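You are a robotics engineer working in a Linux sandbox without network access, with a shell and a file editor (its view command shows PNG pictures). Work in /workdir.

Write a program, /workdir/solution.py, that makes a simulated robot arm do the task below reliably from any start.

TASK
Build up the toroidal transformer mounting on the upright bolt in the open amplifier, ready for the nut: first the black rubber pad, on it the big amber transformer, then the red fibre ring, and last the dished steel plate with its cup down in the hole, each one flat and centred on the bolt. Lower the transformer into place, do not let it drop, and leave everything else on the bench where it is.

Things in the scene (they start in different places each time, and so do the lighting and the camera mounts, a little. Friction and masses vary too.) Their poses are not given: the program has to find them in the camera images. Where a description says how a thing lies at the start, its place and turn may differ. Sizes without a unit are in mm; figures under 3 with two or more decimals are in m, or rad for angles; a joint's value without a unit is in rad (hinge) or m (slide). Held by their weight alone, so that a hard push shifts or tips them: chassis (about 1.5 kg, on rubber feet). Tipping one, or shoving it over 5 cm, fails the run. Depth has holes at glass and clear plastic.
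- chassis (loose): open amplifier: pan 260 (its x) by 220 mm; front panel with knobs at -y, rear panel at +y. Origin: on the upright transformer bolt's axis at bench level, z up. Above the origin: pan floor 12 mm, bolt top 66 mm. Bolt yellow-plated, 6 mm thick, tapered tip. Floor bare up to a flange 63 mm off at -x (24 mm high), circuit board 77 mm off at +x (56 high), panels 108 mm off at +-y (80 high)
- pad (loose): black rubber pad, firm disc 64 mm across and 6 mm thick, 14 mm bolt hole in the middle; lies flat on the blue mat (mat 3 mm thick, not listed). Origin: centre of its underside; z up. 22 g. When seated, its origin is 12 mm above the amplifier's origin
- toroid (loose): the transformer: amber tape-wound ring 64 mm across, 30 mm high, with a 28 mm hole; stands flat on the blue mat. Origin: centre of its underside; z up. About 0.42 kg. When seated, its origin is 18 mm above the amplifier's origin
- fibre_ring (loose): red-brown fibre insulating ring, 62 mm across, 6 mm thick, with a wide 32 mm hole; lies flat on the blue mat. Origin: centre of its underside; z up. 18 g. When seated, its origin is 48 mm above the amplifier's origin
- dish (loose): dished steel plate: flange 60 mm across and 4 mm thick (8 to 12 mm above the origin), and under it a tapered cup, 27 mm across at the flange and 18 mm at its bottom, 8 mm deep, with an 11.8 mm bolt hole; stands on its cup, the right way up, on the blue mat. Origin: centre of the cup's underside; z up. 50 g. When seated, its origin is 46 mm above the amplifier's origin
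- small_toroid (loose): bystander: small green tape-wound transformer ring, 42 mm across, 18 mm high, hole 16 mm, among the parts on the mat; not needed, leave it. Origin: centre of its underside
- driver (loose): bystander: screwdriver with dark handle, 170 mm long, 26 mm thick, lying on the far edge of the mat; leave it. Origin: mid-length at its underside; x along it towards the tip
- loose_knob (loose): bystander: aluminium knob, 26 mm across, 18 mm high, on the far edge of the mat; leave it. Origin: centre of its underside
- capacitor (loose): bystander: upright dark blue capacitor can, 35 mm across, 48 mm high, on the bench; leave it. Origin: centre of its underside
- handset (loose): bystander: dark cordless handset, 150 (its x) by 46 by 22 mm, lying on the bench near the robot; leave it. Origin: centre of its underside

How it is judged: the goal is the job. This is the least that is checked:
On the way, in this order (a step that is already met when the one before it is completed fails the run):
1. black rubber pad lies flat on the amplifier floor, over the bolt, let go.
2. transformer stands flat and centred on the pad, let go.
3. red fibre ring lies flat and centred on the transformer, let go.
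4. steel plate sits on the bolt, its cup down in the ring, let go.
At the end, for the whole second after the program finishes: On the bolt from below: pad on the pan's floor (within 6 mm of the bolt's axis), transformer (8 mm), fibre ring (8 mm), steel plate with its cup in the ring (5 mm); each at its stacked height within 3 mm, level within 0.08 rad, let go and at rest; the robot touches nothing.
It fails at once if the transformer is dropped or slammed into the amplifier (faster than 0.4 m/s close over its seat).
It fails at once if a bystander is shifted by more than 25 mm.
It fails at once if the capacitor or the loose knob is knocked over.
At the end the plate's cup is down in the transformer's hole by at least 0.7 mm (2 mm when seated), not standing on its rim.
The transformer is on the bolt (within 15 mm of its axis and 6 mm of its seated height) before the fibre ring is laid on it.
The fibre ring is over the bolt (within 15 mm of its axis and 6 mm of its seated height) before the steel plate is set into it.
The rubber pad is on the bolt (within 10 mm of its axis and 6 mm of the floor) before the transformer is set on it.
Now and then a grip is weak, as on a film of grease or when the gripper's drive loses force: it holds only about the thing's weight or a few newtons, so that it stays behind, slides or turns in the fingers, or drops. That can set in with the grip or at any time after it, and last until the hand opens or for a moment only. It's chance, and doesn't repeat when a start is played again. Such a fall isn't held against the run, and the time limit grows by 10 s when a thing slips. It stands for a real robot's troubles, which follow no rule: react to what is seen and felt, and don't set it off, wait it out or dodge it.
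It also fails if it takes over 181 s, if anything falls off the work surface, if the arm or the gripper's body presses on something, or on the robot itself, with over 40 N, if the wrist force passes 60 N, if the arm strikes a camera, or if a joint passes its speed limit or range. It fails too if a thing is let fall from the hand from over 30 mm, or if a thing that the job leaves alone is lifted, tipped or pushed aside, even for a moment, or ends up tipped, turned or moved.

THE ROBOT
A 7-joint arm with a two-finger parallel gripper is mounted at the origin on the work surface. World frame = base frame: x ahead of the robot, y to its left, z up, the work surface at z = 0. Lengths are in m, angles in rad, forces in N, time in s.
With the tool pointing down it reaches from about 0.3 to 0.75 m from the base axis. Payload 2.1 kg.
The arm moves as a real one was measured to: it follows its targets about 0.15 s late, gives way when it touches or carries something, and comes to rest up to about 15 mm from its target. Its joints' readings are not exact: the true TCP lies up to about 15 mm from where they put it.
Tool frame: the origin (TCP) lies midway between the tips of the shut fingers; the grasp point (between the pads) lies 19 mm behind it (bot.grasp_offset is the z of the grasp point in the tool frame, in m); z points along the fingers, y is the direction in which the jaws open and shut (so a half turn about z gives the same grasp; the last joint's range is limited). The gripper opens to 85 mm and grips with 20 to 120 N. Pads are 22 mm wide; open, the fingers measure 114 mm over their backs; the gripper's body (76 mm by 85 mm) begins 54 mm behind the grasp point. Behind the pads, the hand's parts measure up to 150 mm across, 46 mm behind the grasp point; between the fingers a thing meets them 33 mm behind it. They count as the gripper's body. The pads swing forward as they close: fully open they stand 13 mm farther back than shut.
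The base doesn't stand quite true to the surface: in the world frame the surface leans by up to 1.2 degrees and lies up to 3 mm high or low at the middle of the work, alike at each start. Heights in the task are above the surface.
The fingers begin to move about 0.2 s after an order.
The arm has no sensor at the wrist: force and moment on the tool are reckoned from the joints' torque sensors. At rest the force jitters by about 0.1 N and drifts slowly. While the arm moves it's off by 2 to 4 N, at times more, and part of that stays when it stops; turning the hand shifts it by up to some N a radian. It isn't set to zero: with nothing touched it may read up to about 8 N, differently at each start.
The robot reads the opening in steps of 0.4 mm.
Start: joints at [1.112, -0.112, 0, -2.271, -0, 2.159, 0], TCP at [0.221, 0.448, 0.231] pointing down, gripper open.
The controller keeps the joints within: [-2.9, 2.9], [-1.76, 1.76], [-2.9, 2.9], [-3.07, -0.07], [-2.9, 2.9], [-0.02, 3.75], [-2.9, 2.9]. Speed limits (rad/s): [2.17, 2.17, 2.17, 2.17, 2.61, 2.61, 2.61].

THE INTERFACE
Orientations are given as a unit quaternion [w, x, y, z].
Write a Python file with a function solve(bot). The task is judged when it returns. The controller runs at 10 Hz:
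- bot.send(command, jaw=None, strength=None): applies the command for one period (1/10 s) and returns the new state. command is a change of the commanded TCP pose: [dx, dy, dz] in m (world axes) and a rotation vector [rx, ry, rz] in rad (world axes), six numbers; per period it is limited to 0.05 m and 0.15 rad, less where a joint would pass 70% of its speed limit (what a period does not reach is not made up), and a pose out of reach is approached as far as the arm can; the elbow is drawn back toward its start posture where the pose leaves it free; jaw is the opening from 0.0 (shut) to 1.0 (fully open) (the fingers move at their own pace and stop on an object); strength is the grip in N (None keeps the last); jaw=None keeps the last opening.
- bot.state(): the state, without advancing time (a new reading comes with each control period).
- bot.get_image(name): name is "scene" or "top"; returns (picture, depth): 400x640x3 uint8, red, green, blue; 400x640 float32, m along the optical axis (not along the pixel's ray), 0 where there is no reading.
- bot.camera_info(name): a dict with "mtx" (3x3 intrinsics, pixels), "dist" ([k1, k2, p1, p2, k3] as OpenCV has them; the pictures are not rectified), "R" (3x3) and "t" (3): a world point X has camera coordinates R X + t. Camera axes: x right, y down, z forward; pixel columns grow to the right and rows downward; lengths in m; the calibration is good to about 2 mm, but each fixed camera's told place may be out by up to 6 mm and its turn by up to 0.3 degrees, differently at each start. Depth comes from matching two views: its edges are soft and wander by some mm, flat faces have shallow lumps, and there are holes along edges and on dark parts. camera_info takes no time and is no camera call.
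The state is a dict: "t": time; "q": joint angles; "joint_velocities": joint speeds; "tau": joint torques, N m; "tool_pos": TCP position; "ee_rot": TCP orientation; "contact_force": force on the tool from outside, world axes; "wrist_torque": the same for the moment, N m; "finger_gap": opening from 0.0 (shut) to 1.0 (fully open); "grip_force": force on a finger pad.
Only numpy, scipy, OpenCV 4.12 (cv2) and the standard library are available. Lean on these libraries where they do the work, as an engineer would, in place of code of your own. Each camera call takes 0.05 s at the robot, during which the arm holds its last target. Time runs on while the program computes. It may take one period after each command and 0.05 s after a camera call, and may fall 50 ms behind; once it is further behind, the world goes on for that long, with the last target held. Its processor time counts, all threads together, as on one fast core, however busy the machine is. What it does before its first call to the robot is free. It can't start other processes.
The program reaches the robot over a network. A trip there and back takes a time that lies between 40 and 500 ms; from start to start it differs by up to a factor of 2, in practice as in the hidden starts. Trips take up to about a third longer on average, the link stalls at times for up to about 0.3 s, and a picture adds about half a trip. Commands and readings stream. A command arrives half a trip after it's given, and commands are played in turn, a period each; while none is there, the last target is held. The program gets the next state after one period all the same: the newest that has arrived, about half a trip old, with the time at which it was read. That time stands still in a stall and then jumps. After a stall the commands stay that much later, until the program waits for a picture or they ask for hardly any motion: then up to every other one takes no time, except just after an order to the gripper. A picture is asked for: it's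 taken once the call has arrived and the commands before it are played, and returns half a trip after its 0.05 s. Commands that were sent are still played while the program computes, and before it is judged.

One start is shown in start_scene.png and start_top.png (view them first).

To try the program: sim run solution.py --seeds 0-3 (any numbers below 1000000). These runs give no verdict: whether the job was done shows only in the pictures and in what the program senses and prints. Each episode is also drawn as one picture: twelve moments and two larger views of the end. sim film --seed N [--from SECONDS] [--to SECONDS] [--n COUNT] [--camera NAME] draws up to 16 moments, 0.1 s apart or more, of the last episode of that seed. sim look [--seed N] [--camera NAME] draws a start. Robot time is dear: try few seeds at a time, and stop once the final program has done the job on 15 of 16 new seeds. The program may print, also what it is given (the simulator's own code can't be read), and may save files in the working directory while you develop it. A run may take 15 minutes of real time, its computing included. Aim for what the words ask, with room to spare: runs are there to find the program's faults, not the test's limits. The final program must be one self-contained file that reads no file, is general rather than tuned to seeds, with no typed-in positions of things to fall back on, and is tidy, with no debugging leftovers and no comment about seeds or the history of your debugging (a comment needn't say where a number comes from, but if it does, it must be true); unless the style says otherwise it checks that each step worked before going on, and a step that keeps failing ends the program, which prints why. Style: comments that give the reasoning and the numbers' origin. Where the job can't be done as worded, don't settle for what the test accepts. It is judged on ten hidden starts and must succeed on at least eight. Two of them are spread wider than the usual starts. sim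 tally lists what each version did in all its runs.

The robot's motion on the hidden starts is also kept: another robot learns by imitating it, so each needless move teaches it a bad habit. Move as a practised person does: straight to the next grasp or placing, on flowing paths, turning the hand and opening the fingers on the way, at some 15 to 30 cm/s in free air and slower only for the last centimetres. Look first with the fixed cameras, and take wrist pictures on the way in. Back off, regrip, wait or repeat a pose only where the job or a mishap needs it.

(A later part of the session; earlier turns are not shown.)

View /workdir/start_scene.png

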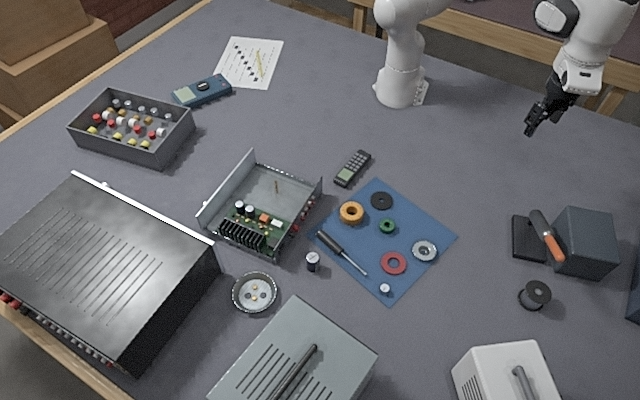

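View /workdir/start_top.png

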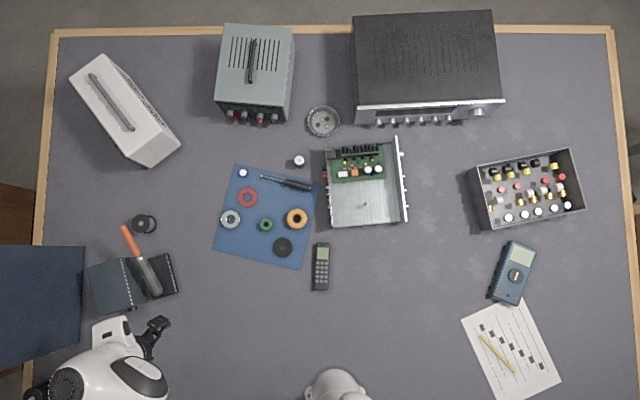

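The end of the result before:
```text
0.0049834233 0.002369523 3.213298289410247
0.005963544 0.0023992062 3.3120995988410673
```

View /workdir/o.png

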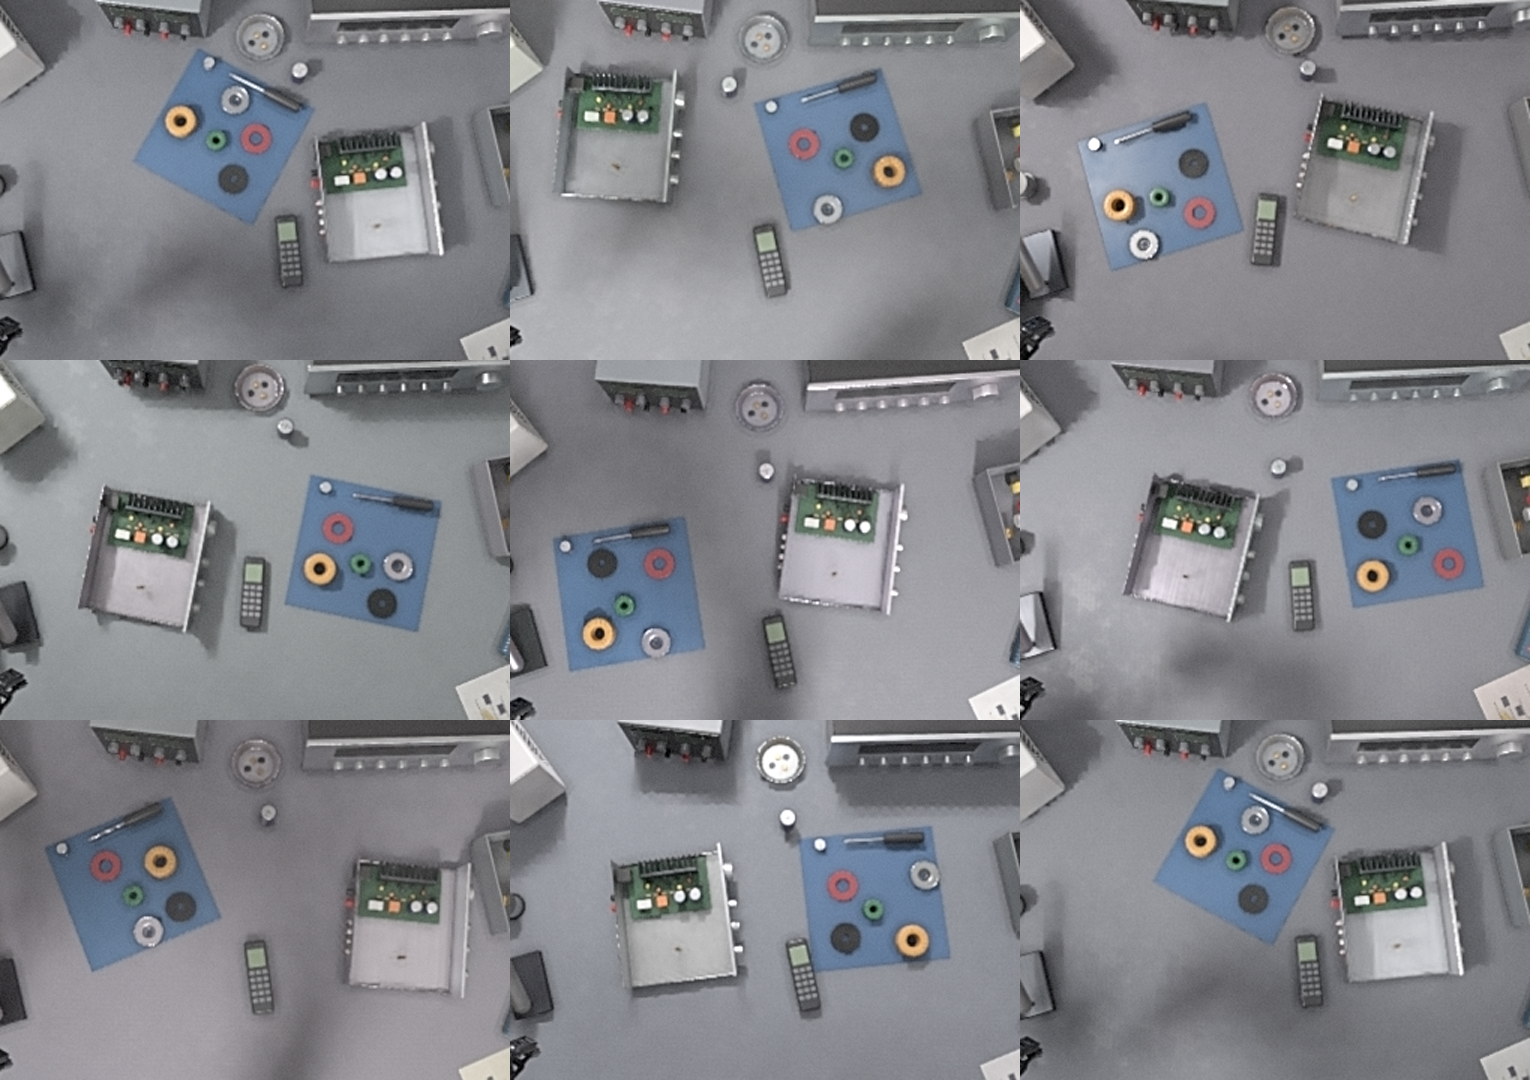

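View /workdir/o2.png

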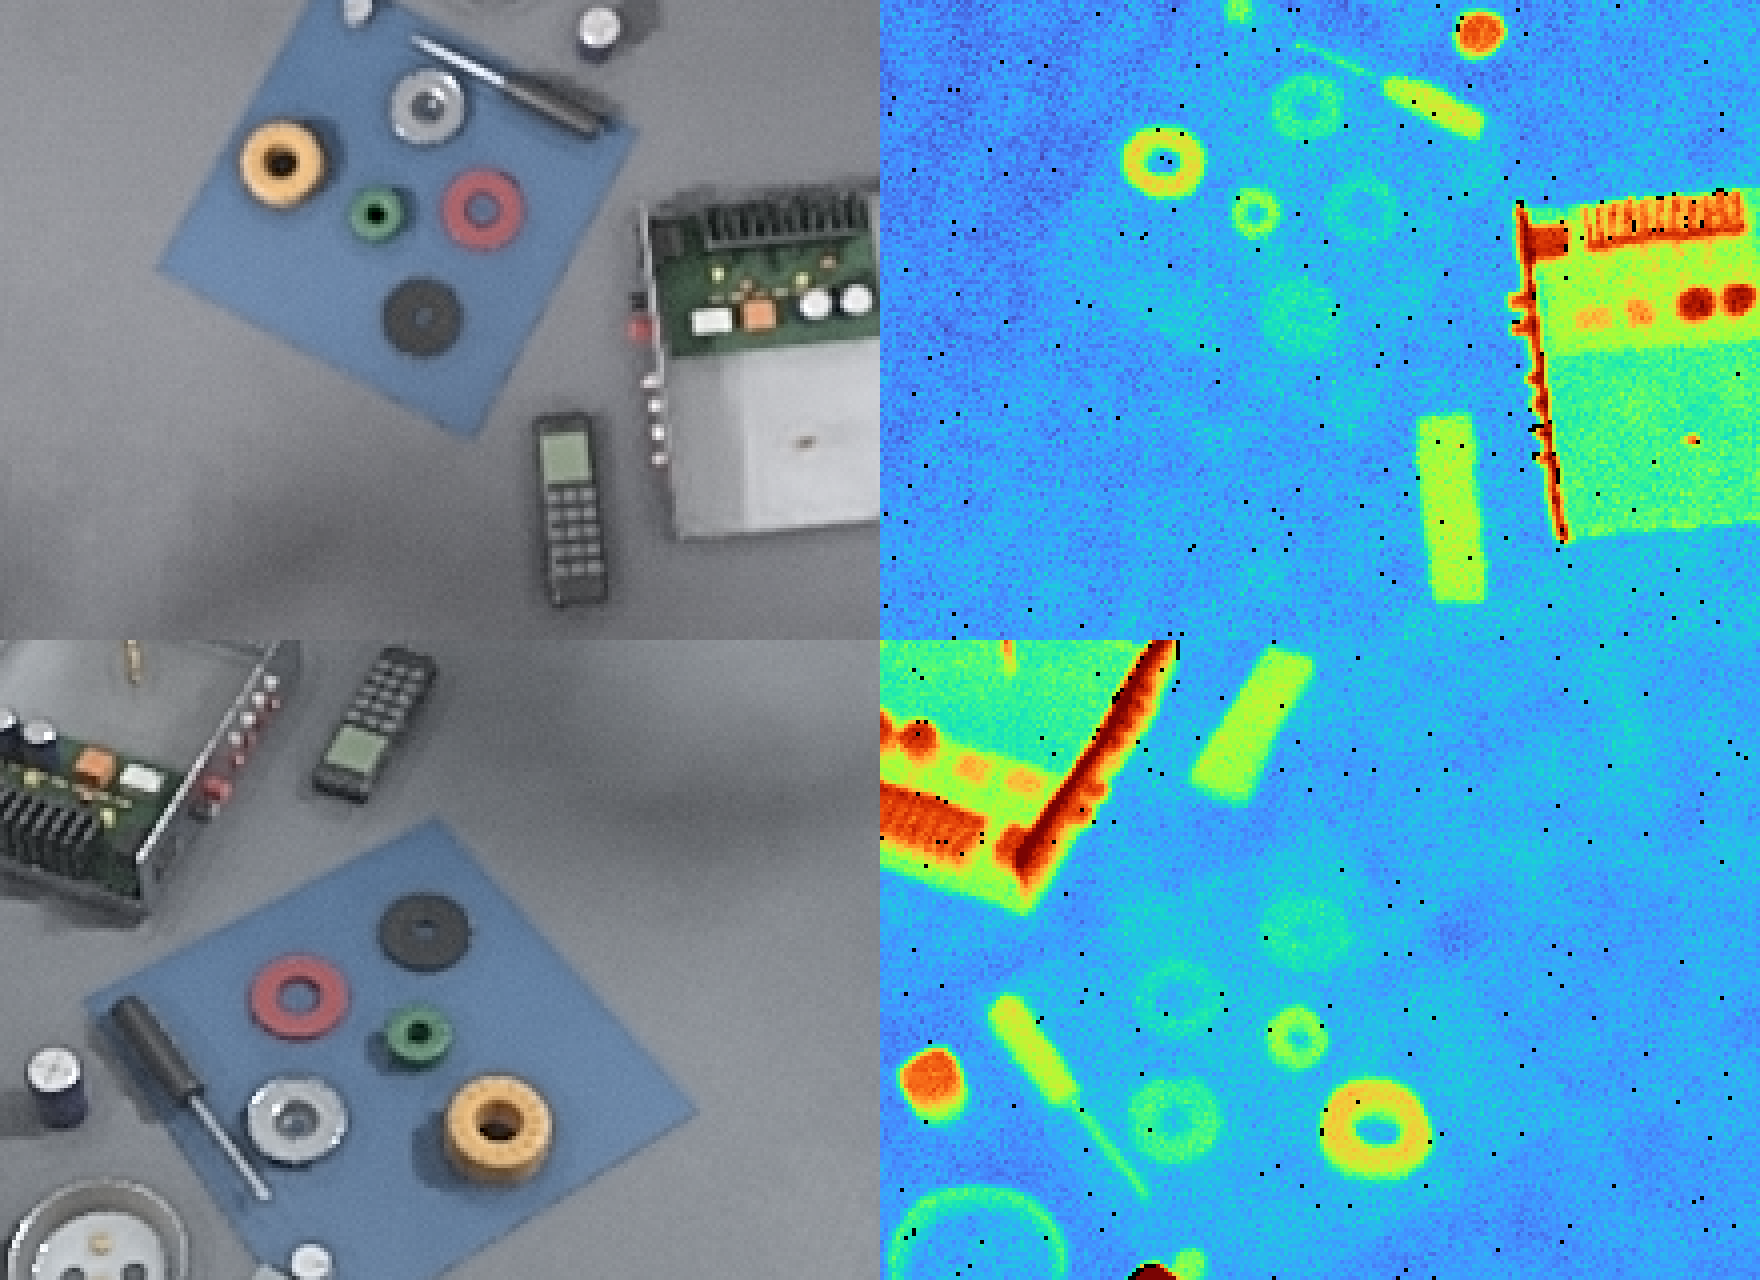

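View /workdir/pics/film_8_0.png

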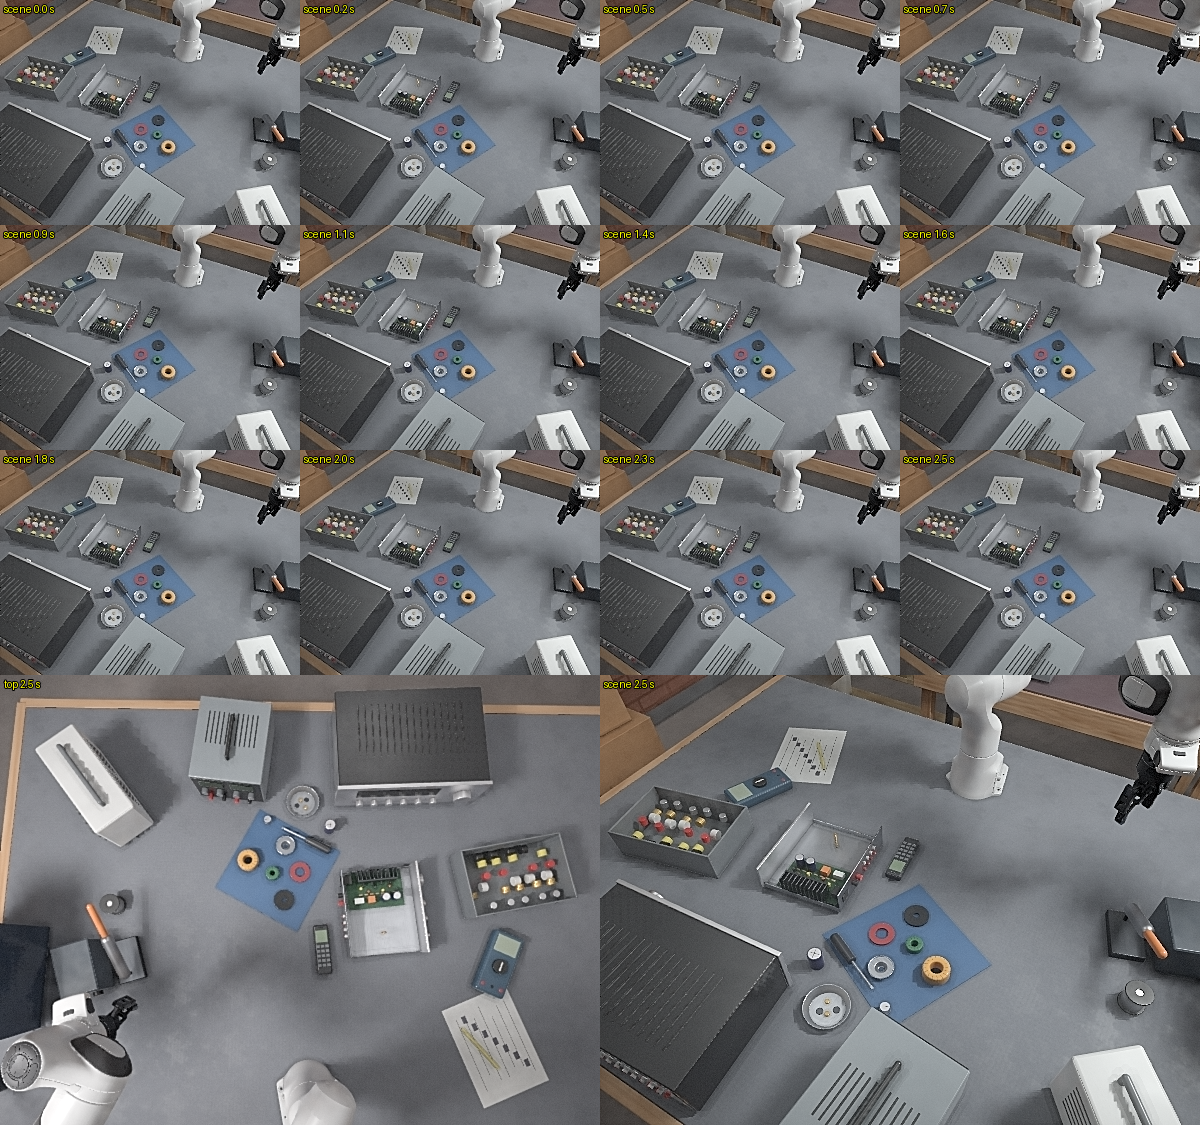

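```bash
cd /workdir; cat > ex.py <<'E'
import numpy as np, pickle, cv2
from scipy.spatial.transform import Rotation as Ro
def solve(bot):
    L=[];P=[]
    I={n:bot.camera_info(n) for n in('top','scene')}
    def bp(u,v,z):
        i=I['top']; r=np.append(cv2.undistortPoints(np.array([[[u,v]]],float),i['mtx'],i['dist']).ravel(),1)@i['R']; c=-i['t']@i['R']
        return c+r*(z-c[2])/r[2]
    pad=bp(305,208.8,.009); bolt=bp(401.5,240,.05)
    s=bot.state(); C=dict(p=np.array(s['tool_pos']),yaw=1.112)
    def send(d,dy=0,jaw=None,tag=''):
        C['p']=C['p']+d;C['yaw']+=dy
        s=bot.send([*d,0,0,dy],jaw=jaw,strength=60); L.append(dict(s,c=C['p'].copy(),yaw=C['yaw'],tag=tag)); return s
    def mv(p,yaw,T,jaw=None,tag='mv',w=8):
        n=int(T*10); u=np.linspace(0,1,n+1); u=np.diff(u*u*(3-2*u)); d=p-C['p'];dy=yaw-C['yaw']
        for k in u: send(d*k,dy*k,jaw,tag)
        for k in range(w): send(np.zeros(3),tag=tag+'w')
    def pic():
        P.append(dict(scene=bot.get_image('scene'),top=bot.get_image('top'),s=bot.state()))
    pic()
    y=0.45
    mv(pad+[0,0,.05],y,2.2); pic()
    for ax,sg in((0,1),(0,-1),(1,1),(1,-1)):
        for k in range(12): send(np.eye(3)[ax]*sg*.001,tag='ramp')
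    for k in range(10):
        e=pad-bot.state()['tool_pos'];e[2]=0; send(e*.15,tag='int')
    f0=bot.state()['contact_force'][2]
    for k in range(60):
        s=send(np.array([0,0,-.003]),tag='down')
        if s['contact_force'][2]-f0>9:break
    pic()
    mv(C['p']+[0,0,.012],y,.3,w=2)
    for k in range(10): send(np.zeros(3),jaw=0.,tag='close')
    pic()
    mv(C['p']+[0,0,.14],y,1.,w=0)
    mv(np.array([*bolt[:2],.12]),.7,1.6,w=0)
    mv(np.array([*bolt[:2],.085]),.7,.6); pic()
    mv(np.array([*bolt[:2],.085]),-.2,1.2); pic()
    pickle.dump((I,L,P),open('data/ex0.pkl','wb'))
E
sim run ex.py --seeds 0; cat > v2.py <<'E'
import pickle,numpy as np,cv2
from scipy.spatial.transform import Rotation as Ro
np.set_printoptions(precision=1,suppress=True,linewidth=200)
I,L,P=pickle.load(open('data/ex0.pkl','rb'))
for l in L:
    R=Ro.from_quat(np.roll(l['ee_rot'],-1)); e=(R*Ro.from_euler('xz',[np.pi,l['yaw']]).inv()).as_rotvec()
    print('%.2f'%l['t'],l['tag'],l['tool_pos']*1e3,(l['tool_pos']-l['c'])*1e3,e*1e3,l['contact_force'],'%.1f %.0f'%(l['finger_gap']*85,l['grip_force']))
cols=[]
for p in P:
    col=[]
    for n in('scene','top'):
        i=I[n];u=cv2.projectPoints(p['s']['tool_pos'][None]+[0,0,.06],cv2.Rodrigues(i['R'])[0],i['t'],i['mtx'],i['dist'])[0].ravel().round()
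        im,d=p[n]; z0=(i['R']@p['s']['tool_pos']+i['t'])[2]
        z=cv2.applyColorMap(np.clip((d-z0+.25)/.35*255,0,255).astype('u1'),cv2.COLORMAP_TURBO); z[d==0]=0
        for a in (im[...,::-1].copy(),z)[:2 if n=='scene' else 1]: col.append(cv2.resize(cv2.getRectSubPix(a,(81,111),tuple(u)),None,fx=4,fy=4,interpolation=0))
    cols.append(np.vstack(col))
cv2.imwrite('o.png',np.hstack(cols))
E
python3 v2.py
```

View /workdir/o.png

```text
seed 0: ran (23.52 s)
  peaks (forces smoothed over 0.04 s; joint_speed as a share of its limit): {'wrist_N': 25.36, 'joint_speed': 0.42}
seed 0 drawn, picture: /workdir/pics/film_9_0.png
1 run
0.54 mv [221.3 448.1 229.9] [-1.9  2.2  1. ] [-2.5  1.3  4. ] [ 1.4  1.1 -2. ] 85.1 0
0.61 mv [221.3 448.1 229.9] [-7.5  8.5  4. ] [-2.6  1.3 15.5] [ 1.4  1.2 -2. ] 85.1 0
0.72 mv [221.3 448.1 229.9] [-16.4  18.5   8.6] [-2.5  1.3 33.6] [ 1.4  1.2 -2. ] 85.1 0
0.82 mv [221.9 447.2 229.2] [-27.7  30.9  14.2] [-3.7  2.1 55.9] [ 0.6  2.2 -1.2] 85.1 0
0.92 mv [225.6 442.3 226.4] [-38.3  42.2  19. ] [-8.8  5.8 74. ] [ 0.3  2.3 -1.6] 85.1 0
1.02 mv [234.4 431.8 220.8] [-46.   50.4  22.1] [-17.9  13.3  82.8] [ 0.6  2.5 -2.1] 85.1 0
1.12 mv [247.7 418.4 213.4] [-51.1  57.8  24.4] [-22.8  19.1  92.2] [ 0.3  2.5 -2.9] 85.1 0
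1.24 mv [267.8 397.6 202.4] [-50.8  59.4  23.9] [-25.7  22.9  94.4] [ 0.9  2.1 -2.3] 85.1 0
1.33 mv [283.9 379.7 194. ] [-55.6  65.   26.5] [-25.8  24.5 105.9] [ 0.4  2.3 -1.8] 85.1 0
1.43 mv [301.8 358.7 184.8] [-59.3  68.5  28.7] [-24.2  25.5 114.2] [ 1.1  2.7 -2.3] 85.1 0
1.53 mv [320.3 336.3 175.7] [-62.9  70.9  31.3] [-21.1  25.  120.5] [ 0.2  2.3 -2.1] 85.1 0
1.62 mv [336.3 315.6 168.4] [-68.8  75.1  35.6] [-16.7  23.7 130.8] [ 2.1  1.9 -2.5] 85.1 0
1.72 mv [356.5 289.8 159.3] [-70.3  73.7  37.9] [-10.5  21.7 131.2] [ 1.6  1.9 -2.9] 85.1 0
1.83 mv [380.4 260.2 147.6] [-67.4  67.8  37.3] [ -7.2  17.9 124.5] [ 2.1  1.4 -2.3] 85.1 0
1.91 mv [395.4 242.  139.6] [-72.2  72.   39.8] [ -8.   14.1 134.9] [ 2.6  1.6 -2.6] 85.1 0
2.02 mv [416.3 214.4 126.7] [-69.6  65.1  36.5] [-11.9   7.7 129.4] [ 1.2  2.1 -3. ] 85.1 0
2.10 mv [432.3 193.8 117.4] [-70.2  63.2  35.9] [-12.7   5.2 128.7] [ 1.4  1.  -3.6] 85.1 0
2.24 mv [459.7 162.  103.9] [-57.1  47.7  30. ] [-11.3   3.4 100.7] [ 1.9  1.1 -2.4] 85.1 0
2.34 mv [477.7 142.2  94.7] [-50.9  41.1  27.1] [-11.1   3.6  87.6] [ 3.2  0.7 -3.6] 85.1 0
2.42 mv [491.4 127.2  87.2] [-46.1  36.2  24.2] [-11.5   4.5  77.3] [ 2.6  0.4 -2.6] 85.1 0
2.53 mv [507.3 109.6  78.1] [-35.8  24.9  18.1] [-13.4   5.9  55.7] [ 2.7  0.1 -2.2] 85.1 0
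2.62 mv [518.5  96.9  71.7] [-26.5  14.4  12.7] [-15.9   7.4  36.4] [ 3.7  0.  -3. ] 85.1 0
2.73 mvw [528.8  86.2  65.7] [-16.2   3.7   6.7] [-18.    8.6  15.3] [ 3.2 -0.5 -3.4] 85.1 0
2.82 mvw [534.5  81.3  62.4] [-10.5  -1.2   3.4] [-18.6   9.    3.9] [ 3.2 -0.3 -2.6] 85.1 0
2.94 mvw [539.1  78.5  59.3] [-5.9 -4.   0.3] [-18.3   9.7  -3. ] [ 3.9 -0.1 -2.5] 85.1 0
3.04 mvw [539.9  79.7  58.7] [-5.1 -2.8 -0.3] [-15.4  10.2  -2.6] [ 3.7  0.5 -2.5] 85.1 0
3.13 mvw [540.   81.2  58.6] [-5.  -1.3 -0.4] [-12.4  10.5  -1.4] [ 4.2 -0.  -3. ] 85.1 0
3.24 mvw [540.   82.   58.4] [-5.  -0.5 -0.6] [-9.3 11.2 -1.3] [ 4.2 -0.3 -2.7] 85.1 0
3.32 mvw [540.   82.2  58.2] [-5.  -0.3 -0.8] [-7.2 11.7 -2. ] [ 4.  -0.3 -2.6] 85.1 0
3.43 mvw [540.1  82.5  57.9] [-4.9  0.  -1.1] [-3.9 12.5 -3.1] [ 3.7 -0.5 -2.7] 85.1 0
4.09 ramp [540.3  83.8  57.4] [-5.7  1.3 -1.6] [ 3.8 14.2 -2.8] [ 3.2  0.1 -2.7] 85.1 0
4.19 ramp [540.3  83.8  57.4] [-6.7  1.3 -1.6] [ 3.8 14.2 -2.9] [ 3.2 -0.  -2.7] 85.1 0
4.30 ramp [540.4  83.8  57.4] [-7.6  1.3 -1.6] [ 3.7 14.1 -2.4] [ 3.3 -0.  -3. ] 85.1 0
4.40 ramp [541.   84.   57.7] [-8.   1.5 -1.3] [ 4.1 13.2 -0.6] [ 2.7 -0.1 -3.3] 85.1 0
4.50 ramp [542.   84.   58.2] [-8.   1.5 -0.8] [ 4.7 12.   1.2] [ 3.  -0.1 -3. ] 85.1 0
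4.59 ramp [542.9  83.9  58.7] [-8.1  1.4 -0.3] [ 5.4 10.7  2.7] [ 2.8 -0.1 -2.9] 85.1 0
4.70 ramp [543.9  83.8  59.1] [-8.1  1.3  0.1] [6.2 9.6 4.3] [ 2.4  0.2 -2.8] 85.1 0
4.78 ramp [544.5  83.8  59.4] [-8.5  1.3  0.4] [6.7 8.7 5.7] [ 2.5 -0.1 -3. ] 85.1 0
4.89 ramp [545.5  83.9  60. ] [-8.5  1.4  1. ] [7.5 7.3 7.7] [ 2.4  0.2 -3.2] 85.1 0
4.99 ramp [546.5  83.9  60.3] [-8.5  1.4  1.3] [8.  6.2 9.4] [ 2.1  0.1 -3.3] 85.1 0
5.10 ramp [547.6  83.9  60.3] [-8.4  1.4  1.3] [ 8.3  5.3 11. ] [ 2.1  0.  -3. ] 85.1 0
5.18 ramp [548.5  83.9  60.2] [-8.5  1.4  1.2] [ 8.5  4.7 12.3] [ 1.7 -0.3 -2.8] 85.1 0
5.29 ramp [549.8  83.9  60.1] [-6.2  1.3  1.1] [ 8.7  3.9 13.8] [ 2.  -0.3 -2.6] 85.1 0
5.40 ramp [551.1  83.9  60. ] [-3.9  1.4  1. ] [ 8.9  3.  15.1] [ 2.1  0.  -2.8] 85.1 0
5.49 ramp [552.   83.9  59.9] [-2.   1.4  0.9] [ 8.9  2.4 15.6] [ 2.4 -0.3 -2.5] 85.1 0
5.59 ramp [552.   83.9  59.6] [-1.   1.4  0.6] [ 8.8  2.9 15.8] [ 2.  -0.3 -2.7] 85.1 0
5.70 ramp [551.9  84.1  59.5] [-0.2  1.6  0.5] [ 8.5  3.3 15.9] [ 2.2 -0.4 -2.8] 85.1 0
5.76 ramp [551.8  84.2  59.4] [0.8 1.7 0.4] [ 8.4  3.4 15.9] [ 2.4 -0.3 -2.7] 85.1 0
5.90 ramp [551.7  84.4  59.2] [1.6 1.9 0.2] [ 8.1  3.8 15.9] [ 2.4 -0.3 -2.6] 85.1 0
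5.99 ramp [551.6  84.4  59.1] [2.6 1.9 0.1] [ 7.9  4.1 15.9] [ 2.5 -0.2 -2.7] 85.1 0
6.09 ramp [551.4  84.5  59. ] [ 3.4  2.  -0. ] [ 7.7  4.4 15.9] [ 2.7 -0.1 -2.9] 85.1 0
6.20 ramp [550.8  84.5  58.5] [ 3.8  2.  -0.5] [ 7.4  5.7 15.8] [ 3.2 -0.1 -2.7] 85.1 0
6.28 ramp [550.   84.5  57.9] [ 4.   2.  -1.1] [ 7.1  7.2 15.8] [ 3.2 -0.1 -3.1] 85.1 0
6.40 ramp [549.   84.5  57.2] [ 4.   2.  -1.8] [ 6.6  9.2 15.8] [ 3.7  0.  -2.6] 85.1 0
6.47 ramp [548.4  84.5  56.8] [ 3.4  1.  -2.2] [ 6.4 10.3 15.7] [ 3.6  0.3 -2.4] 85.1 0
6.60 ramp [547.4  84.5  56.1] [ 2.4 -0.  -2.9] [ 6.  12.1 15.7] [ 3.6  0.1 -2.4] 85.1 0
6.70 ramp [546.7  84.6  55.6] [ 1.7 -0.9 -3.4] [ 5.7 13.4 15.7] [ 3.6  0.5 -2.5] 85.1 0
6.78 ramp [546.5  85.1  55.5] [ 1.5 -1.4 -3.5] [ 5.7 13.7 15.7] [ 3.3  0.5 -2.6] 85.1 0
6.89 ramp [546.2  86.5  55.3] [ 1.2 -1.  -3.7] [ 5.8 14.  15.9] [ 3.   0.8 -2.6] 85.1 0
6.99 ramp [546.1  87.7  55.3] [ 1.  -0.9 -3.7] [ 5.8 14.1 16. ] [ 2.8  0.6 -2.7] 85.1 0
7.08 ramp [545.9  88.5  55.3] [ 0.9 -1.  -3.7] [ 5.8 14.2 16. ] [ 2.7  0.4 -2.7] 85.1 0
7.20 ramp [545.6  89.6  55.2] [ 0.6 -0.9 -3.8] [ 5.8 14.4 16. ] [ 2.9  0.9 -2.7] 85.1 0
7.28 ramp [545.5  90.3  55.2] [ 0.5 -1.2 -3.8] [ 5.8 14.5 16. ] [ 3.2  0.7 -2.9] 85.1 0
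7.39 ramp [545.3  91.5  55.2] [ 0.3 -1.  -3.8] [ 5.8 14.6 16. ] [ 3.2  0.2 -2.9] 85.1 0
7.48 ramp [545.1  92.4  55.1] [ 0.1 -1.1 -3.9] [ 5.8 14.8 16. ] [ 3.6 -0.1 -3.2] 85.1 0
7.59 ramp [544.9  93.5  55.1] [-0.1 -1.  -3.9] [ 5.8 14.9 16.1] [ 3.8  0.3 -3.1] 85.1 0
7.70 ramp [544.7  94.5  55. ] [-0.3  1.  -4. ] [ 5.8 15.  16. ] [ 4.1  0.5 -3.2] 85.1 0
7.78 ramp [544.6  95.3  55. ] [-0.4  2.8 -4. ] [ 5.8 15.  16.1] [ 4.2  0.8 -3.3] 85.1 0
7.90 ramp [544.4  96.2  55. ] [-0.7  4.7 -4. ] [ 5.7 15.2 16.1] [ 4.3  0.9 -3. ] 85.1 0
8.00 ramp [544.4  95.7  55. ] [-0.6  5.2 -4. ] [ 5.5 15.2 15.8] [ 4.1  0.9 -2.8] 85.1 0
8.07 ramp [544.6  94.8  55. ] [-0.4  5.3 -4. ] [ 5.2 15.2 14.7] [ 4.3  1.1 -2.7] 85.1 0
8.19 ramp [544.9  92.9  55. ] [-0.1  4.4 -4. ] [ 4.9 15.1 12.6] [ 4.3  1.2 -2.7] 85.1 0
8.30 ramp [545.1  91.9  54.9] [ 0.1  4.4 -4.1] [ 4.8 15.2 11.4] [ 3.7  1.1 -2.3] 85.1 0
8.39 ramp [545.2  91.1  54.9] [ 0.2  4.6 -4.1] [ 4.8 15.1 10.6] [ 3.4  1.  -2.1] 85.1 0
8.47 ramp [545.3  90.5  54.9] [ 0.3  5.  -4.1] [ 4.6 15.1  9.9] [ 3.6  1.  -2.1] 85.1 0
8.59 ramp [545.5  89.3  54.9] [ 0.5  4.8 -4.1] [ 4.4 15.2  8.5] [ 3.6  1.2 -2.3] 85.1 0
8.69 ramp [545.7  88.2  54.9] [ 0.7  4.7 -4.1] [ 4.2 15.1  7.4] [ 3.3  1.  -2.2] 85.1 0
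8.80 ramp [545.8  87.2  54.9] [ 0.8  4.7 -4.1] [ 4.1 15.2  6.2] [ 3.6  1.1 -2.4] 85.1 0
8.88 int [545.9  86.5  54.9] [ 1.   4.7 -4.1] [ 4.  15.1  5.4] [ 3.4  1.4 -2.4] 85.1 0
9.00 int [546.1  85.4  54.9] [ 1.4  4.2 -4.1] [ 3.8 15.1  4.1] [ 3.1  0.8 -2.1] 85.1 0
9.08 int [546.2  84.5  54.9] [ 1.6  3.8 -4.1] [ 3.6 15.2  3.2] [ 2.6  0.5 -2.2] 85.1 0
9.20 int [546.3  83.6  54.8] [ 1.9  3.2 -4.2] [ 3.5 15.2  2.2] [ 2.9  0.5 -2.1] 85.1 0
9.28 int [546.4  83.2  54.8] [ 2.2  2.9 -4.2] [ 3.5 15.2  1.7] [ 2.8  0.6 -1.7] 85.1 0
9.39 int [546.5  82.8  54.8] [ 2.5  2.6 -4.2] [ 3.5 15.2  1.5] [ 3.   0.8 -2. ] 85.1 0
9.45 int [546.5  82.6  54.8] [ 2.7  2.5 -4.2] [ 3.5 15.2  1.4] [ 2.9  0.6 -2.1] 85.1 0
9.57 int [546.3  82.4  54.8] [ 2.7  2.3 -4.2] [ 3.6 15.5  1.5] [ 3.   0.5 -2.1] 85.1 0
9.69 int [546.   82.3  54.7] [ 2.6  2.2 -4.3] [ 3.6 15.8  1.7] [ 3.   0.2 -2.1] 85.1 0
9.80 int [545.8  82.3  54.8] [ 2.5  2.1 -4.2] [ 3.6 16.   2. ] [ 3.1  0.1 -2.1] 85.1 0
9.88 down [545.6  82.3  54.8] [ 2.4  2.1 -1.2] [ 3.7 16.1  2.2] [ 3.2  0.  -1.9] 85.1 0
9.99 down [545.3  82.3  54.8] [2.1 2.1 1.8] [ 3.7 16.4  2.6] [ 3.  -0.3 -1.7] 85.1 0
10.10 down [545.   82.2  54.8] [1.8 2.1 4.8] [ 3.8 16.7  3. ] [ 3.1 -0.1 -1.4] 85.1 0
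10.20 down [544.   82.2  54.1] [0.8 2.  7.1] [ 3.7 18.6  3.1] [ 3.4 -0.3 -1.9] 85.1 0
10.30 down [542.3  81.9  52.8] [-1.   1.7  8.8] [ 3.5 21.3  3.1] [ 3.8 -0.7 -1.8] 85.1 0
10.38 down [541.1  81.7  51.6] [-2.2  1.5 10.6] [ 3.5 21.7  3.2] [ 3.4 -0.5 -1.6] 85.1 0
10.47 down [540.1  81.5  50.1] [-3.1  1.4 12.1] [ 3.5 21.4  3.4] [ 3.7  0.2 -1.7] 85.1 0
10.60 down [539.5  81.4  47.1] [-3.7  1.3 12.1] [ 3.5 20.8  3.4] [ 3.4  0.1 -1.3] 85.1 0
10.69 down [539.4  81.4  44.2] [-3.8  1.3 12.2] [ 3.4 20.7  3.6] [ 3.8  0.1 -1.5] 85.1 0
10.80 down [539.4  81.4  40.5] [-3.9  1.2 11.5] [ 3.2 20.6  3.7] [ 3.2  0.2 -1.1] 85.1 0
10.89 down [539.3  81.3  37.5] [-3.9  1.1 11.5] [ 3.  20.5  3.7] [ 3.   0.5 -0.8] 85.1 0
11.00 down [539.3  81.3  34.2] [-4.   1.1 11.2] [ 2.8 20.3  3.8] [ 3.4  0.6 -2.2] 85.1 0
11.09 down [539.2  81.2  31.6] [-4.   1.1 11.6] [ 2.7 20.2  3.9] [ 2.9  0.2 -2.2] 85.1 0
11.18 down [539.1  81.2  28.9] [-4.1  1.  11.9] [ 2.6 20.1  4. ] [ 2.7  0.  -2.7] 85.1 0
11.29 down [539.   81.2  25.7] [-4.3  1.  11.7] [ 2.5 20.   4.1] [ 1.9 -0.2 -2.8] 85.1 0
11.40 down [538.8  81.1  22.5] [-4.4  0.9 11.5] [ 2.3 19.8  4.2] [ 2.1  0.2 -2.6] 85.1 0
11.49 down [538.7  81.   19.7] [-4.6  0.9 11.7] [ 2.1 19.7  4.3] [ 2.3  0.3 -3.1] 85.1 0
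11.60 down [538.5  81.   16.4] [-4.7  0.8 11.4] [ 2.  19.5  4.3] [ 2.6  0.6 -2.3] 85.1 0
11.68 down [538.4  80.9  14.2] [-4.9  0.8 12.2] [ 1.9 19.4  4.4] [ 2.7  0.3 -2.4] 85.1 0
11.78 down [538.2  80.9  11.3] [-5.   0.7 12.3] [ 1.8 19.1  4.5] [ 3.3  0.3 -2.3] 85.1 0
11.89 down [537.9  80.8   7.8] [-5.3  0.7 11.8] [ 1.6 18.9  4.6] [ 4.1  0.2 -2.6] 85.1 0
11.99 down [537.7  80.8   4.8] [-5.5  0.6 11.8] [ 1.5 18.7  4.8] [ 4.2  0.3 -2.8] 85.1 0
12.10 down [537.5  80.7   1.6] [-5.8  0.5 11.6] [ 1.3 18.5  4.8] [ 3.8  0.  -2.5] 85.1 0
12.19 down [537.2  80.6  -1.1] [-6.   0.5 11.9] [ 1.2 18.2  5. ] [ 4.   0.2 -3.1] 85.1 0
12.30 down [536.9  80.6  -4.3] [-6.3  0.4 11.7] [ 1.  18.   5.1] [2.2 0.9 0. ] 85.1 2
12.40 down [537.1  80.6  -4.5] [-6.1  0.4 14.5] [ 0.9 17.2  5.1] [-2.9  0.5  6.7] 85.1 4
12.50 down [537.1  80.5  -4.5] [-6.2  0.4 17.5] [ 0.9 17.2  5. ] [-2.2  0.7  7.7] 85.1 5
13.16 mv [536.9  80.5  -4.8] [-6.4  0.4 14.1] [ 0.2 17.7  5.2] [-3.4  0.9 15.2] 85.1 9
13.25 mv [536.9  80.5  -4.7] [-6.4  0.3  8.4] [ 0.2 17.6  5.2] [-3.4  0.9 15.3] 85.1 9
13.38 mv [536.9  80.5  -4.8] [-6.4  0.4  5.2] [ 0.2 17.6  5.3] [-3.4  0.9 15.2] 85.1 9
13.47 mvw [536.9  80.5  -4.7] [-6.3  0.4  5.3] [ 0.1 17.5  5.4] [-2.8  0.9 11.9] 85.1 7
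13.55 mvw [537.   80.5  -4.6] [-6.3  0.3  5.4] [ 0.2 17.3  5.3] [-2.3  0.9  9.2] 85.1 6
13.65 close [537.   80.5  -4.5] [-6.2  0.3  5.5] [ 0.3 17.3  5.2] [-2.1  0.8  8.5] 85.1 5
13.78 close [537.   80.5  -4.5] [-6.2  0.4  5.5] [ 0.5 17.3  5.1] [-2.1  0.8  8.6] 85.1 5
13.88 close [537.   80.6  -4.5] [-6.2  0.4  5.5] [ 0.6 17.3  5.1] [-2.1  0.8  8.6] 85.1 5
13.93 close [537.   80.5  -4.5] [-6.2  0.3  5.5] [ 0.6 17.3  5.1] [-3.2 -5.8 18. ] 84.4 11
14.07 close [541.1  73.    0.9] [-2.1 -7.1 10.9] [-4.4  6.9 -1.4] [-4.5 -8.2 16.8] 67.3 10
14.16 close [542.7  70.1   3.2] [ -0.5 -10.1  13.2] [-4.9  2.8 -4.4] [ 2.3 -7.7 14.6] 58.5 62
14.26 close [542.9  70.    3.2] [ -0.4 -10.1  13.2] [-5.7  2.3 -2.8] [ 0.1 -7.  14.4] 58.2 61
14.38 close [542.9  70.    3.2] [ -0.4 -10.2  13.2] [-5.8  2.4 -2.6] [ 0.  -7.2 14.7] 58.2 61
14.47 close [542.9  70.    3.2] [ -0.4 -10.2  13.2] [-5.9  2.4 -2.5] [ 0.  -7.2 14.7] 58.2 61
14.57 close [542.9  70.    3.2] [ -0.4 -10.2  13.2] [-5.9  2.3 -2.5] [ 0.  -7.2 14.7] 58.2 61
15.18 mv [542.9  70.    3.2] [ -0.4 -10.2   9.3] [-5.9  2.3 -2.3] [-0.1 -7.1 14.7] 58.2 61
15.30 mv [542.9  70.    3.2] [ -0.4 -10.2  -1.3] [-5.9  2.3 -2.3] [ 0.  -7.2 14.7] 58.2 61
15.40 mv [543.   70.    3.4] [ -0.3 -10.2 -16.9] [-6.   2.1 -2.2] [ 0.3 -6.4 11.3] 57.8 61
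15.51 mv [543.3  70.9   3.7] [  0.1  -9.3 -35.6] [-5.3  1.2 -1. ] [ 2.6 -2.8 -0.1] 57.8 62
15.60 mv [543.4  76.    4.3] [  0.1  -4.2 -55.7] [-1.8  0.2  6.2] [ 3.  -0.5 -3.9] 57.5 63
15.68 mv [545.9  80.8   8.7] [  2.6   0.7 -72. ] [ 2.3 -7.7 12.6] [ 3.9  1.5 -5. ] 57.5 63
15.80 mv [551.3  82.7  26.2] [  8.1   2.6 -73.6] [  5.  -19.6  14. ] [ 3.1  0.8 -5.5] 57.5 63
15.90 mv [553.7  83.3  49.3] [ 10.5   3.1 -66.1] [  6.1 -22.9  14.1] [ 2.9  1.1 -3.6] 57.5 63
15.98 mv [553.8  83.5  70.3] [ 10.6   3.3 -55.8] [  6.8 -23.7  14.3] [ 3.3  1.4 -3.2] 57.5 63
16.07 mv [552.6  83.4  91.4] [  9.3   3.3 -38.6] [  7.3 -23.5  14.4] [ 3.7  0.7 -2.4] 57.5 63
16.20 mv [550.1  83.2 113.4] [  7.9   6.4 -16.4] [  7.8 -22.6  11.8] [ 3.4 -0.1 -2.3] 57.5 63
16.30 mv [548.3  83.  124.3] [ 9.2 15.6 -5.3] [  8.  -21.7   4.1] [ 2.7  0.1 -1.8] 57.5 63
16.38 mv [547.4  83.  128.2] [13.  30.1 -0.8] [  8.1 -20.6  -8.3] [ 1.8  0.4 -1.5] 57.5 63
16.50 mv [546.4  80.7 128.6] [18.1 46.8  0.1] [  7.6 -16.8 -28.1] [ 3.1  1.9 -2.6] 57.5 63
16.59 mv [545.3  73.7 126.9] [24.3 62.3 -0.8] [  6.3 -12.8 -55.1] [ 3.3  2.6 -2.4] 57.5 63
16.68 mv [542.7  60.3 124.2] [29.8 73.9 -2.7] [  3.5  -5.9 -75.2] [ 3.   2.2 -3.1] 57.5 63
16.81 mv [536.   33.6 121.5] [31.7 74.  -4.5] [ -0.4   4.2 -85.8] [ 4.   1.3 -3.8] 57.5 63
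16.90 mv [528.8  10.9 121. ] [33.4 78.9 -4. ] [ -2.4  10.5 -95.2] [ 4.8  0.3 -2.8] 57.5 63
17.01 mv [518.4 -17.7 121.1] [31.9 77.9 -2.9] [ -3.2  17.2 -98.4] [ 3.5 -0.1 -2.1] 57.5 63
17.11 mv [507.6 -45.1 121.3] [29.8 77.3 -1.8] [  -2.8   22.8 -100. ] [ 3.3  1.2 -1.9] 57.5 63
17.21 mv [496.5 -73.1 121.2] [26.8 74.4 -1.2] [ -1.3  28.  -99.1] [ 2.7  1.6 -3. ] 57.5 63
17.30 mv [487.  -98.6 120.8] [24.5 71.3 -0.8] [  0.2  29.5 -97.3] [ 3.2  1.2 -3.1] 57.5 63
17.41 mv [ 476.7 -127.5  120.1] [20.3 61.3 -0.8] [  1.6  29.1 -88.8] [ 3.1 -0.5 -2.9] 57.5 63
17.51 mv [ 468.  -152.2  119.4] [16.3 51.3 -1.1] [  2.2  28.3 -79.1] [ 2.5 -1.1 -4. ] 57.5 63
17.61 mv [ 460.1 -174.   119. ] [11.5 38.8 -1.1] [  2.5  27.5 -66.6] [ 1.7  1.2 -4.4] 57.5 63
17.71 mv [ 453.3 -192.   119.1] [ 5.8 24.2 -0.9] [  2.6  26.2 -51.1] [ 2.1  1.6 -2.7] 57.5 63
17.81 mv [ 447.8 -205.4  119.3] [ 0.3 10.8  1.9] [  2.7  25.1 -36. ] [ 1.9  1.5 -2.6] 57.5 63
17.88 mv [ 445.  -211.9  119.3] [-2.5  4.3  8.4] [  2.8  24.3 -27.2] [ 2.2  1.1 -3.4] 57.5 63
18.00 mv [ 443.1 -216.3  119.4] [-4.4 -0.  16.9] [  2.9  23.7 -18.9] [ 2.8  1.1 -2.2] 57.5 63
18.09 mv [ 443.2 -216.   118.9] [-4.3  0.2 24.9] [  2.7  23.5 -15.5] [ 3.3  1.3 -1.3] 57.5 63
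18.21 mv [ 443.1 -214.3  114.1] [-4.4  1.9 26.5] [  1.3  23.5 -11.8] [ 2.3  1.1 -2. ] 57.5 63
18.30 mv [ 442.3 -213.9  106.5] [-5.2  2.3 21.5] [ -0.7  24.9 -10.1] [ 3.5  0.3 -2. ] 57.5 63
18.38 mvw [ 441.8 -214.1   99.3] [-5.8  2.1 14.3] [-2.  26.4 -9.3] [ 2.3  0.1 -2.2] 57.5 63
18.50 mvw [ 441.8 -215.    88.7] [-5.8  1.2  3.7] [-3.2 28.1 -8.8] [ 2.7  0.3 -1.8] 57.5 63
18.61 mvw [ 442.1 -215.3   83.7] [-5.4  0.9 -1.3] [-3.9 28.4 -8.5] [ 2.7  0.4 -2.4] 57.5 63
18.70 mvw [ 442.4 -215.3   83.1] [-5.1  0.9 -1.9] [-3.9 27.4 -8.4] [ 2.5  0.7 -1.6] 57.5 63
18.79 mvw [ 442.8 -215.4   83.2] [-4.7  0.8 -1.8] [-3.8 26.  -8.6] [ 2.3  0.8 -2.3] 57.5 63
18.89 mvw [ 442.9 -215.3   83.1] [-4.6  0.9 -1.9] [-3.2 25.5 -8.7] [ 2.4  0.6 -2. ] 57.5 63
18.98 mvw [ 442.9 -215.3   83.1] [-4.6  1.  -1.9] [-2.6 25.2 -8.9] [ 2.5  0.5 -2.2] 57.5 63
19.09 mvw [ 443.  -215.2   83. ] [-4.5  1.  -2. ] [-1.9 24.9 -9. ] [ 2.6  0.4 -2.2] 57.5 63
19.71 mv [ 443.1 -214.9   82.9] [-4.4  1.3 -2.1] [ 0.3 23.8  8.3] [ 2.5  0.7 -2.2] 57.5 63
19.82 mv [ 443.2 -214.9   82.9] [-4.4  1.4 -2.1] [ 0.9 23.8 57.3] [ 2.5  0.7 -2.2] 57.5 63
19.91 mv [ 443.1 -214.9   82.9] [-4.4  1.3 -2.1] [  1.8  23.8 131.1] [ 2.6  0.8 -2.2] 57.5 63
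20.01 mv [ 442.9 -215.3   82.9] [-4.6  0.9 -2.1] [  3.2  23.6 221.3] [ 2.6  1.1 -2.3] 57.5 63
20.12 mv [ 442.5 -216.1   82.9] [-5.   0.1 -2.1] [  4.4  23.2 294. ] [ 2.5  1.6 -2.3] 57.5 63
20.22 mv [ 442.5 -216.2   82.9] [-5.   0.  -2.1] [  5.   23.1 344.1] [ 2.7  0.8 -2.5] 57.5 63
20.27 mv [ 442.6 -216.1   82.9] [-4.9  0.1 -2.1] [  5.6  22.8 409.3] [ 3.1  0.3 -3.2] 57.5 63
20.41 mv [ 442.7 -216.2   83. ] [-4.8  0.  -2. ] [  5.1  22.4 388.2] [ 3.4 -0.4 -2.8] 57.5 63
20.50 mv [ 442.8 -216.2   83. ] [-4.7  0.  -2. ] [  4.9  22.2 384.1] [ 4.6 -0.4 -3.1] 57.5 63
20.59 mv [ 442.9 -216.2   83. ] [-4.6 -0.  -2. ] [  4.4  22.  358.9] [ 4.6  0.1 -2.9] 57.5 63
20.69 mv [ 443.  -216.3   83. ] [-4.5 -0.1 -2. ] [  3.6  21.8 302.4] [ 4.5 -0.6 -3.1] 57.5 63
20.80 mv [ 443.  -216.3   83. ] [-4.5 -0.1 -2. ] [  2.5  21.7 216.3] [ 3.7 -0.8 -2.3] 57.5 63
20.91 mvw [ 443.1 -216.3   83.1] [-4.4 -0.1 -1.9] [  1.5  21.5 131.2] [ 3.3 -1.6 -3.3] 57.5 63
21.01 mvw [ 443.2 -216.3   83.1] [-4.4 -0.1 -1.9] [ 0.8 21.4 75.7] [ 3.7 -1.3 -2.7] 57.5 63
21.12 mvw [ 443.2 -216.4   83.1] [-4.3 -0.2 -1.9] [ 0.4 21.3 44.2] [ 3.6 -1.8 -2.6] 57.5 63
21.20 mvw [ 443.2 -216.4   83.1] [-4.3 -0.2 -1.9] [ 0.3 21.3 34.4] [ 3.6 -1.7 -2.2] 57.5 63
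21.30 mvw [ 443.2 -216.4   83.1] [-4.3 -0.2 -1.9] [ 0.2 21.2 29.4] [ 3.5 -1.5 -2.2] 57.5 63
21.42 mvw [ 443.2 -216.4   83.1] [-4.3 -0.2 -1.9] [ 0.2 21.3 27.4] [ 3.7 -1.5 -2. ] 57.5 63
21.48 mvw [ 443.2 -216.3   83.1] [-4.3 -0.1 -1.9] [ 0.2 21.2 26.8] [ 3.6 -1.4 -2.1] 57.5 63
21.61 mvw [ 443.4 -216.    83.1] [-4.1  0.2 -1.9] [ 0.6 21.1 26.3] [ 3.7 -1.5 -2.5] 57.5 63
```

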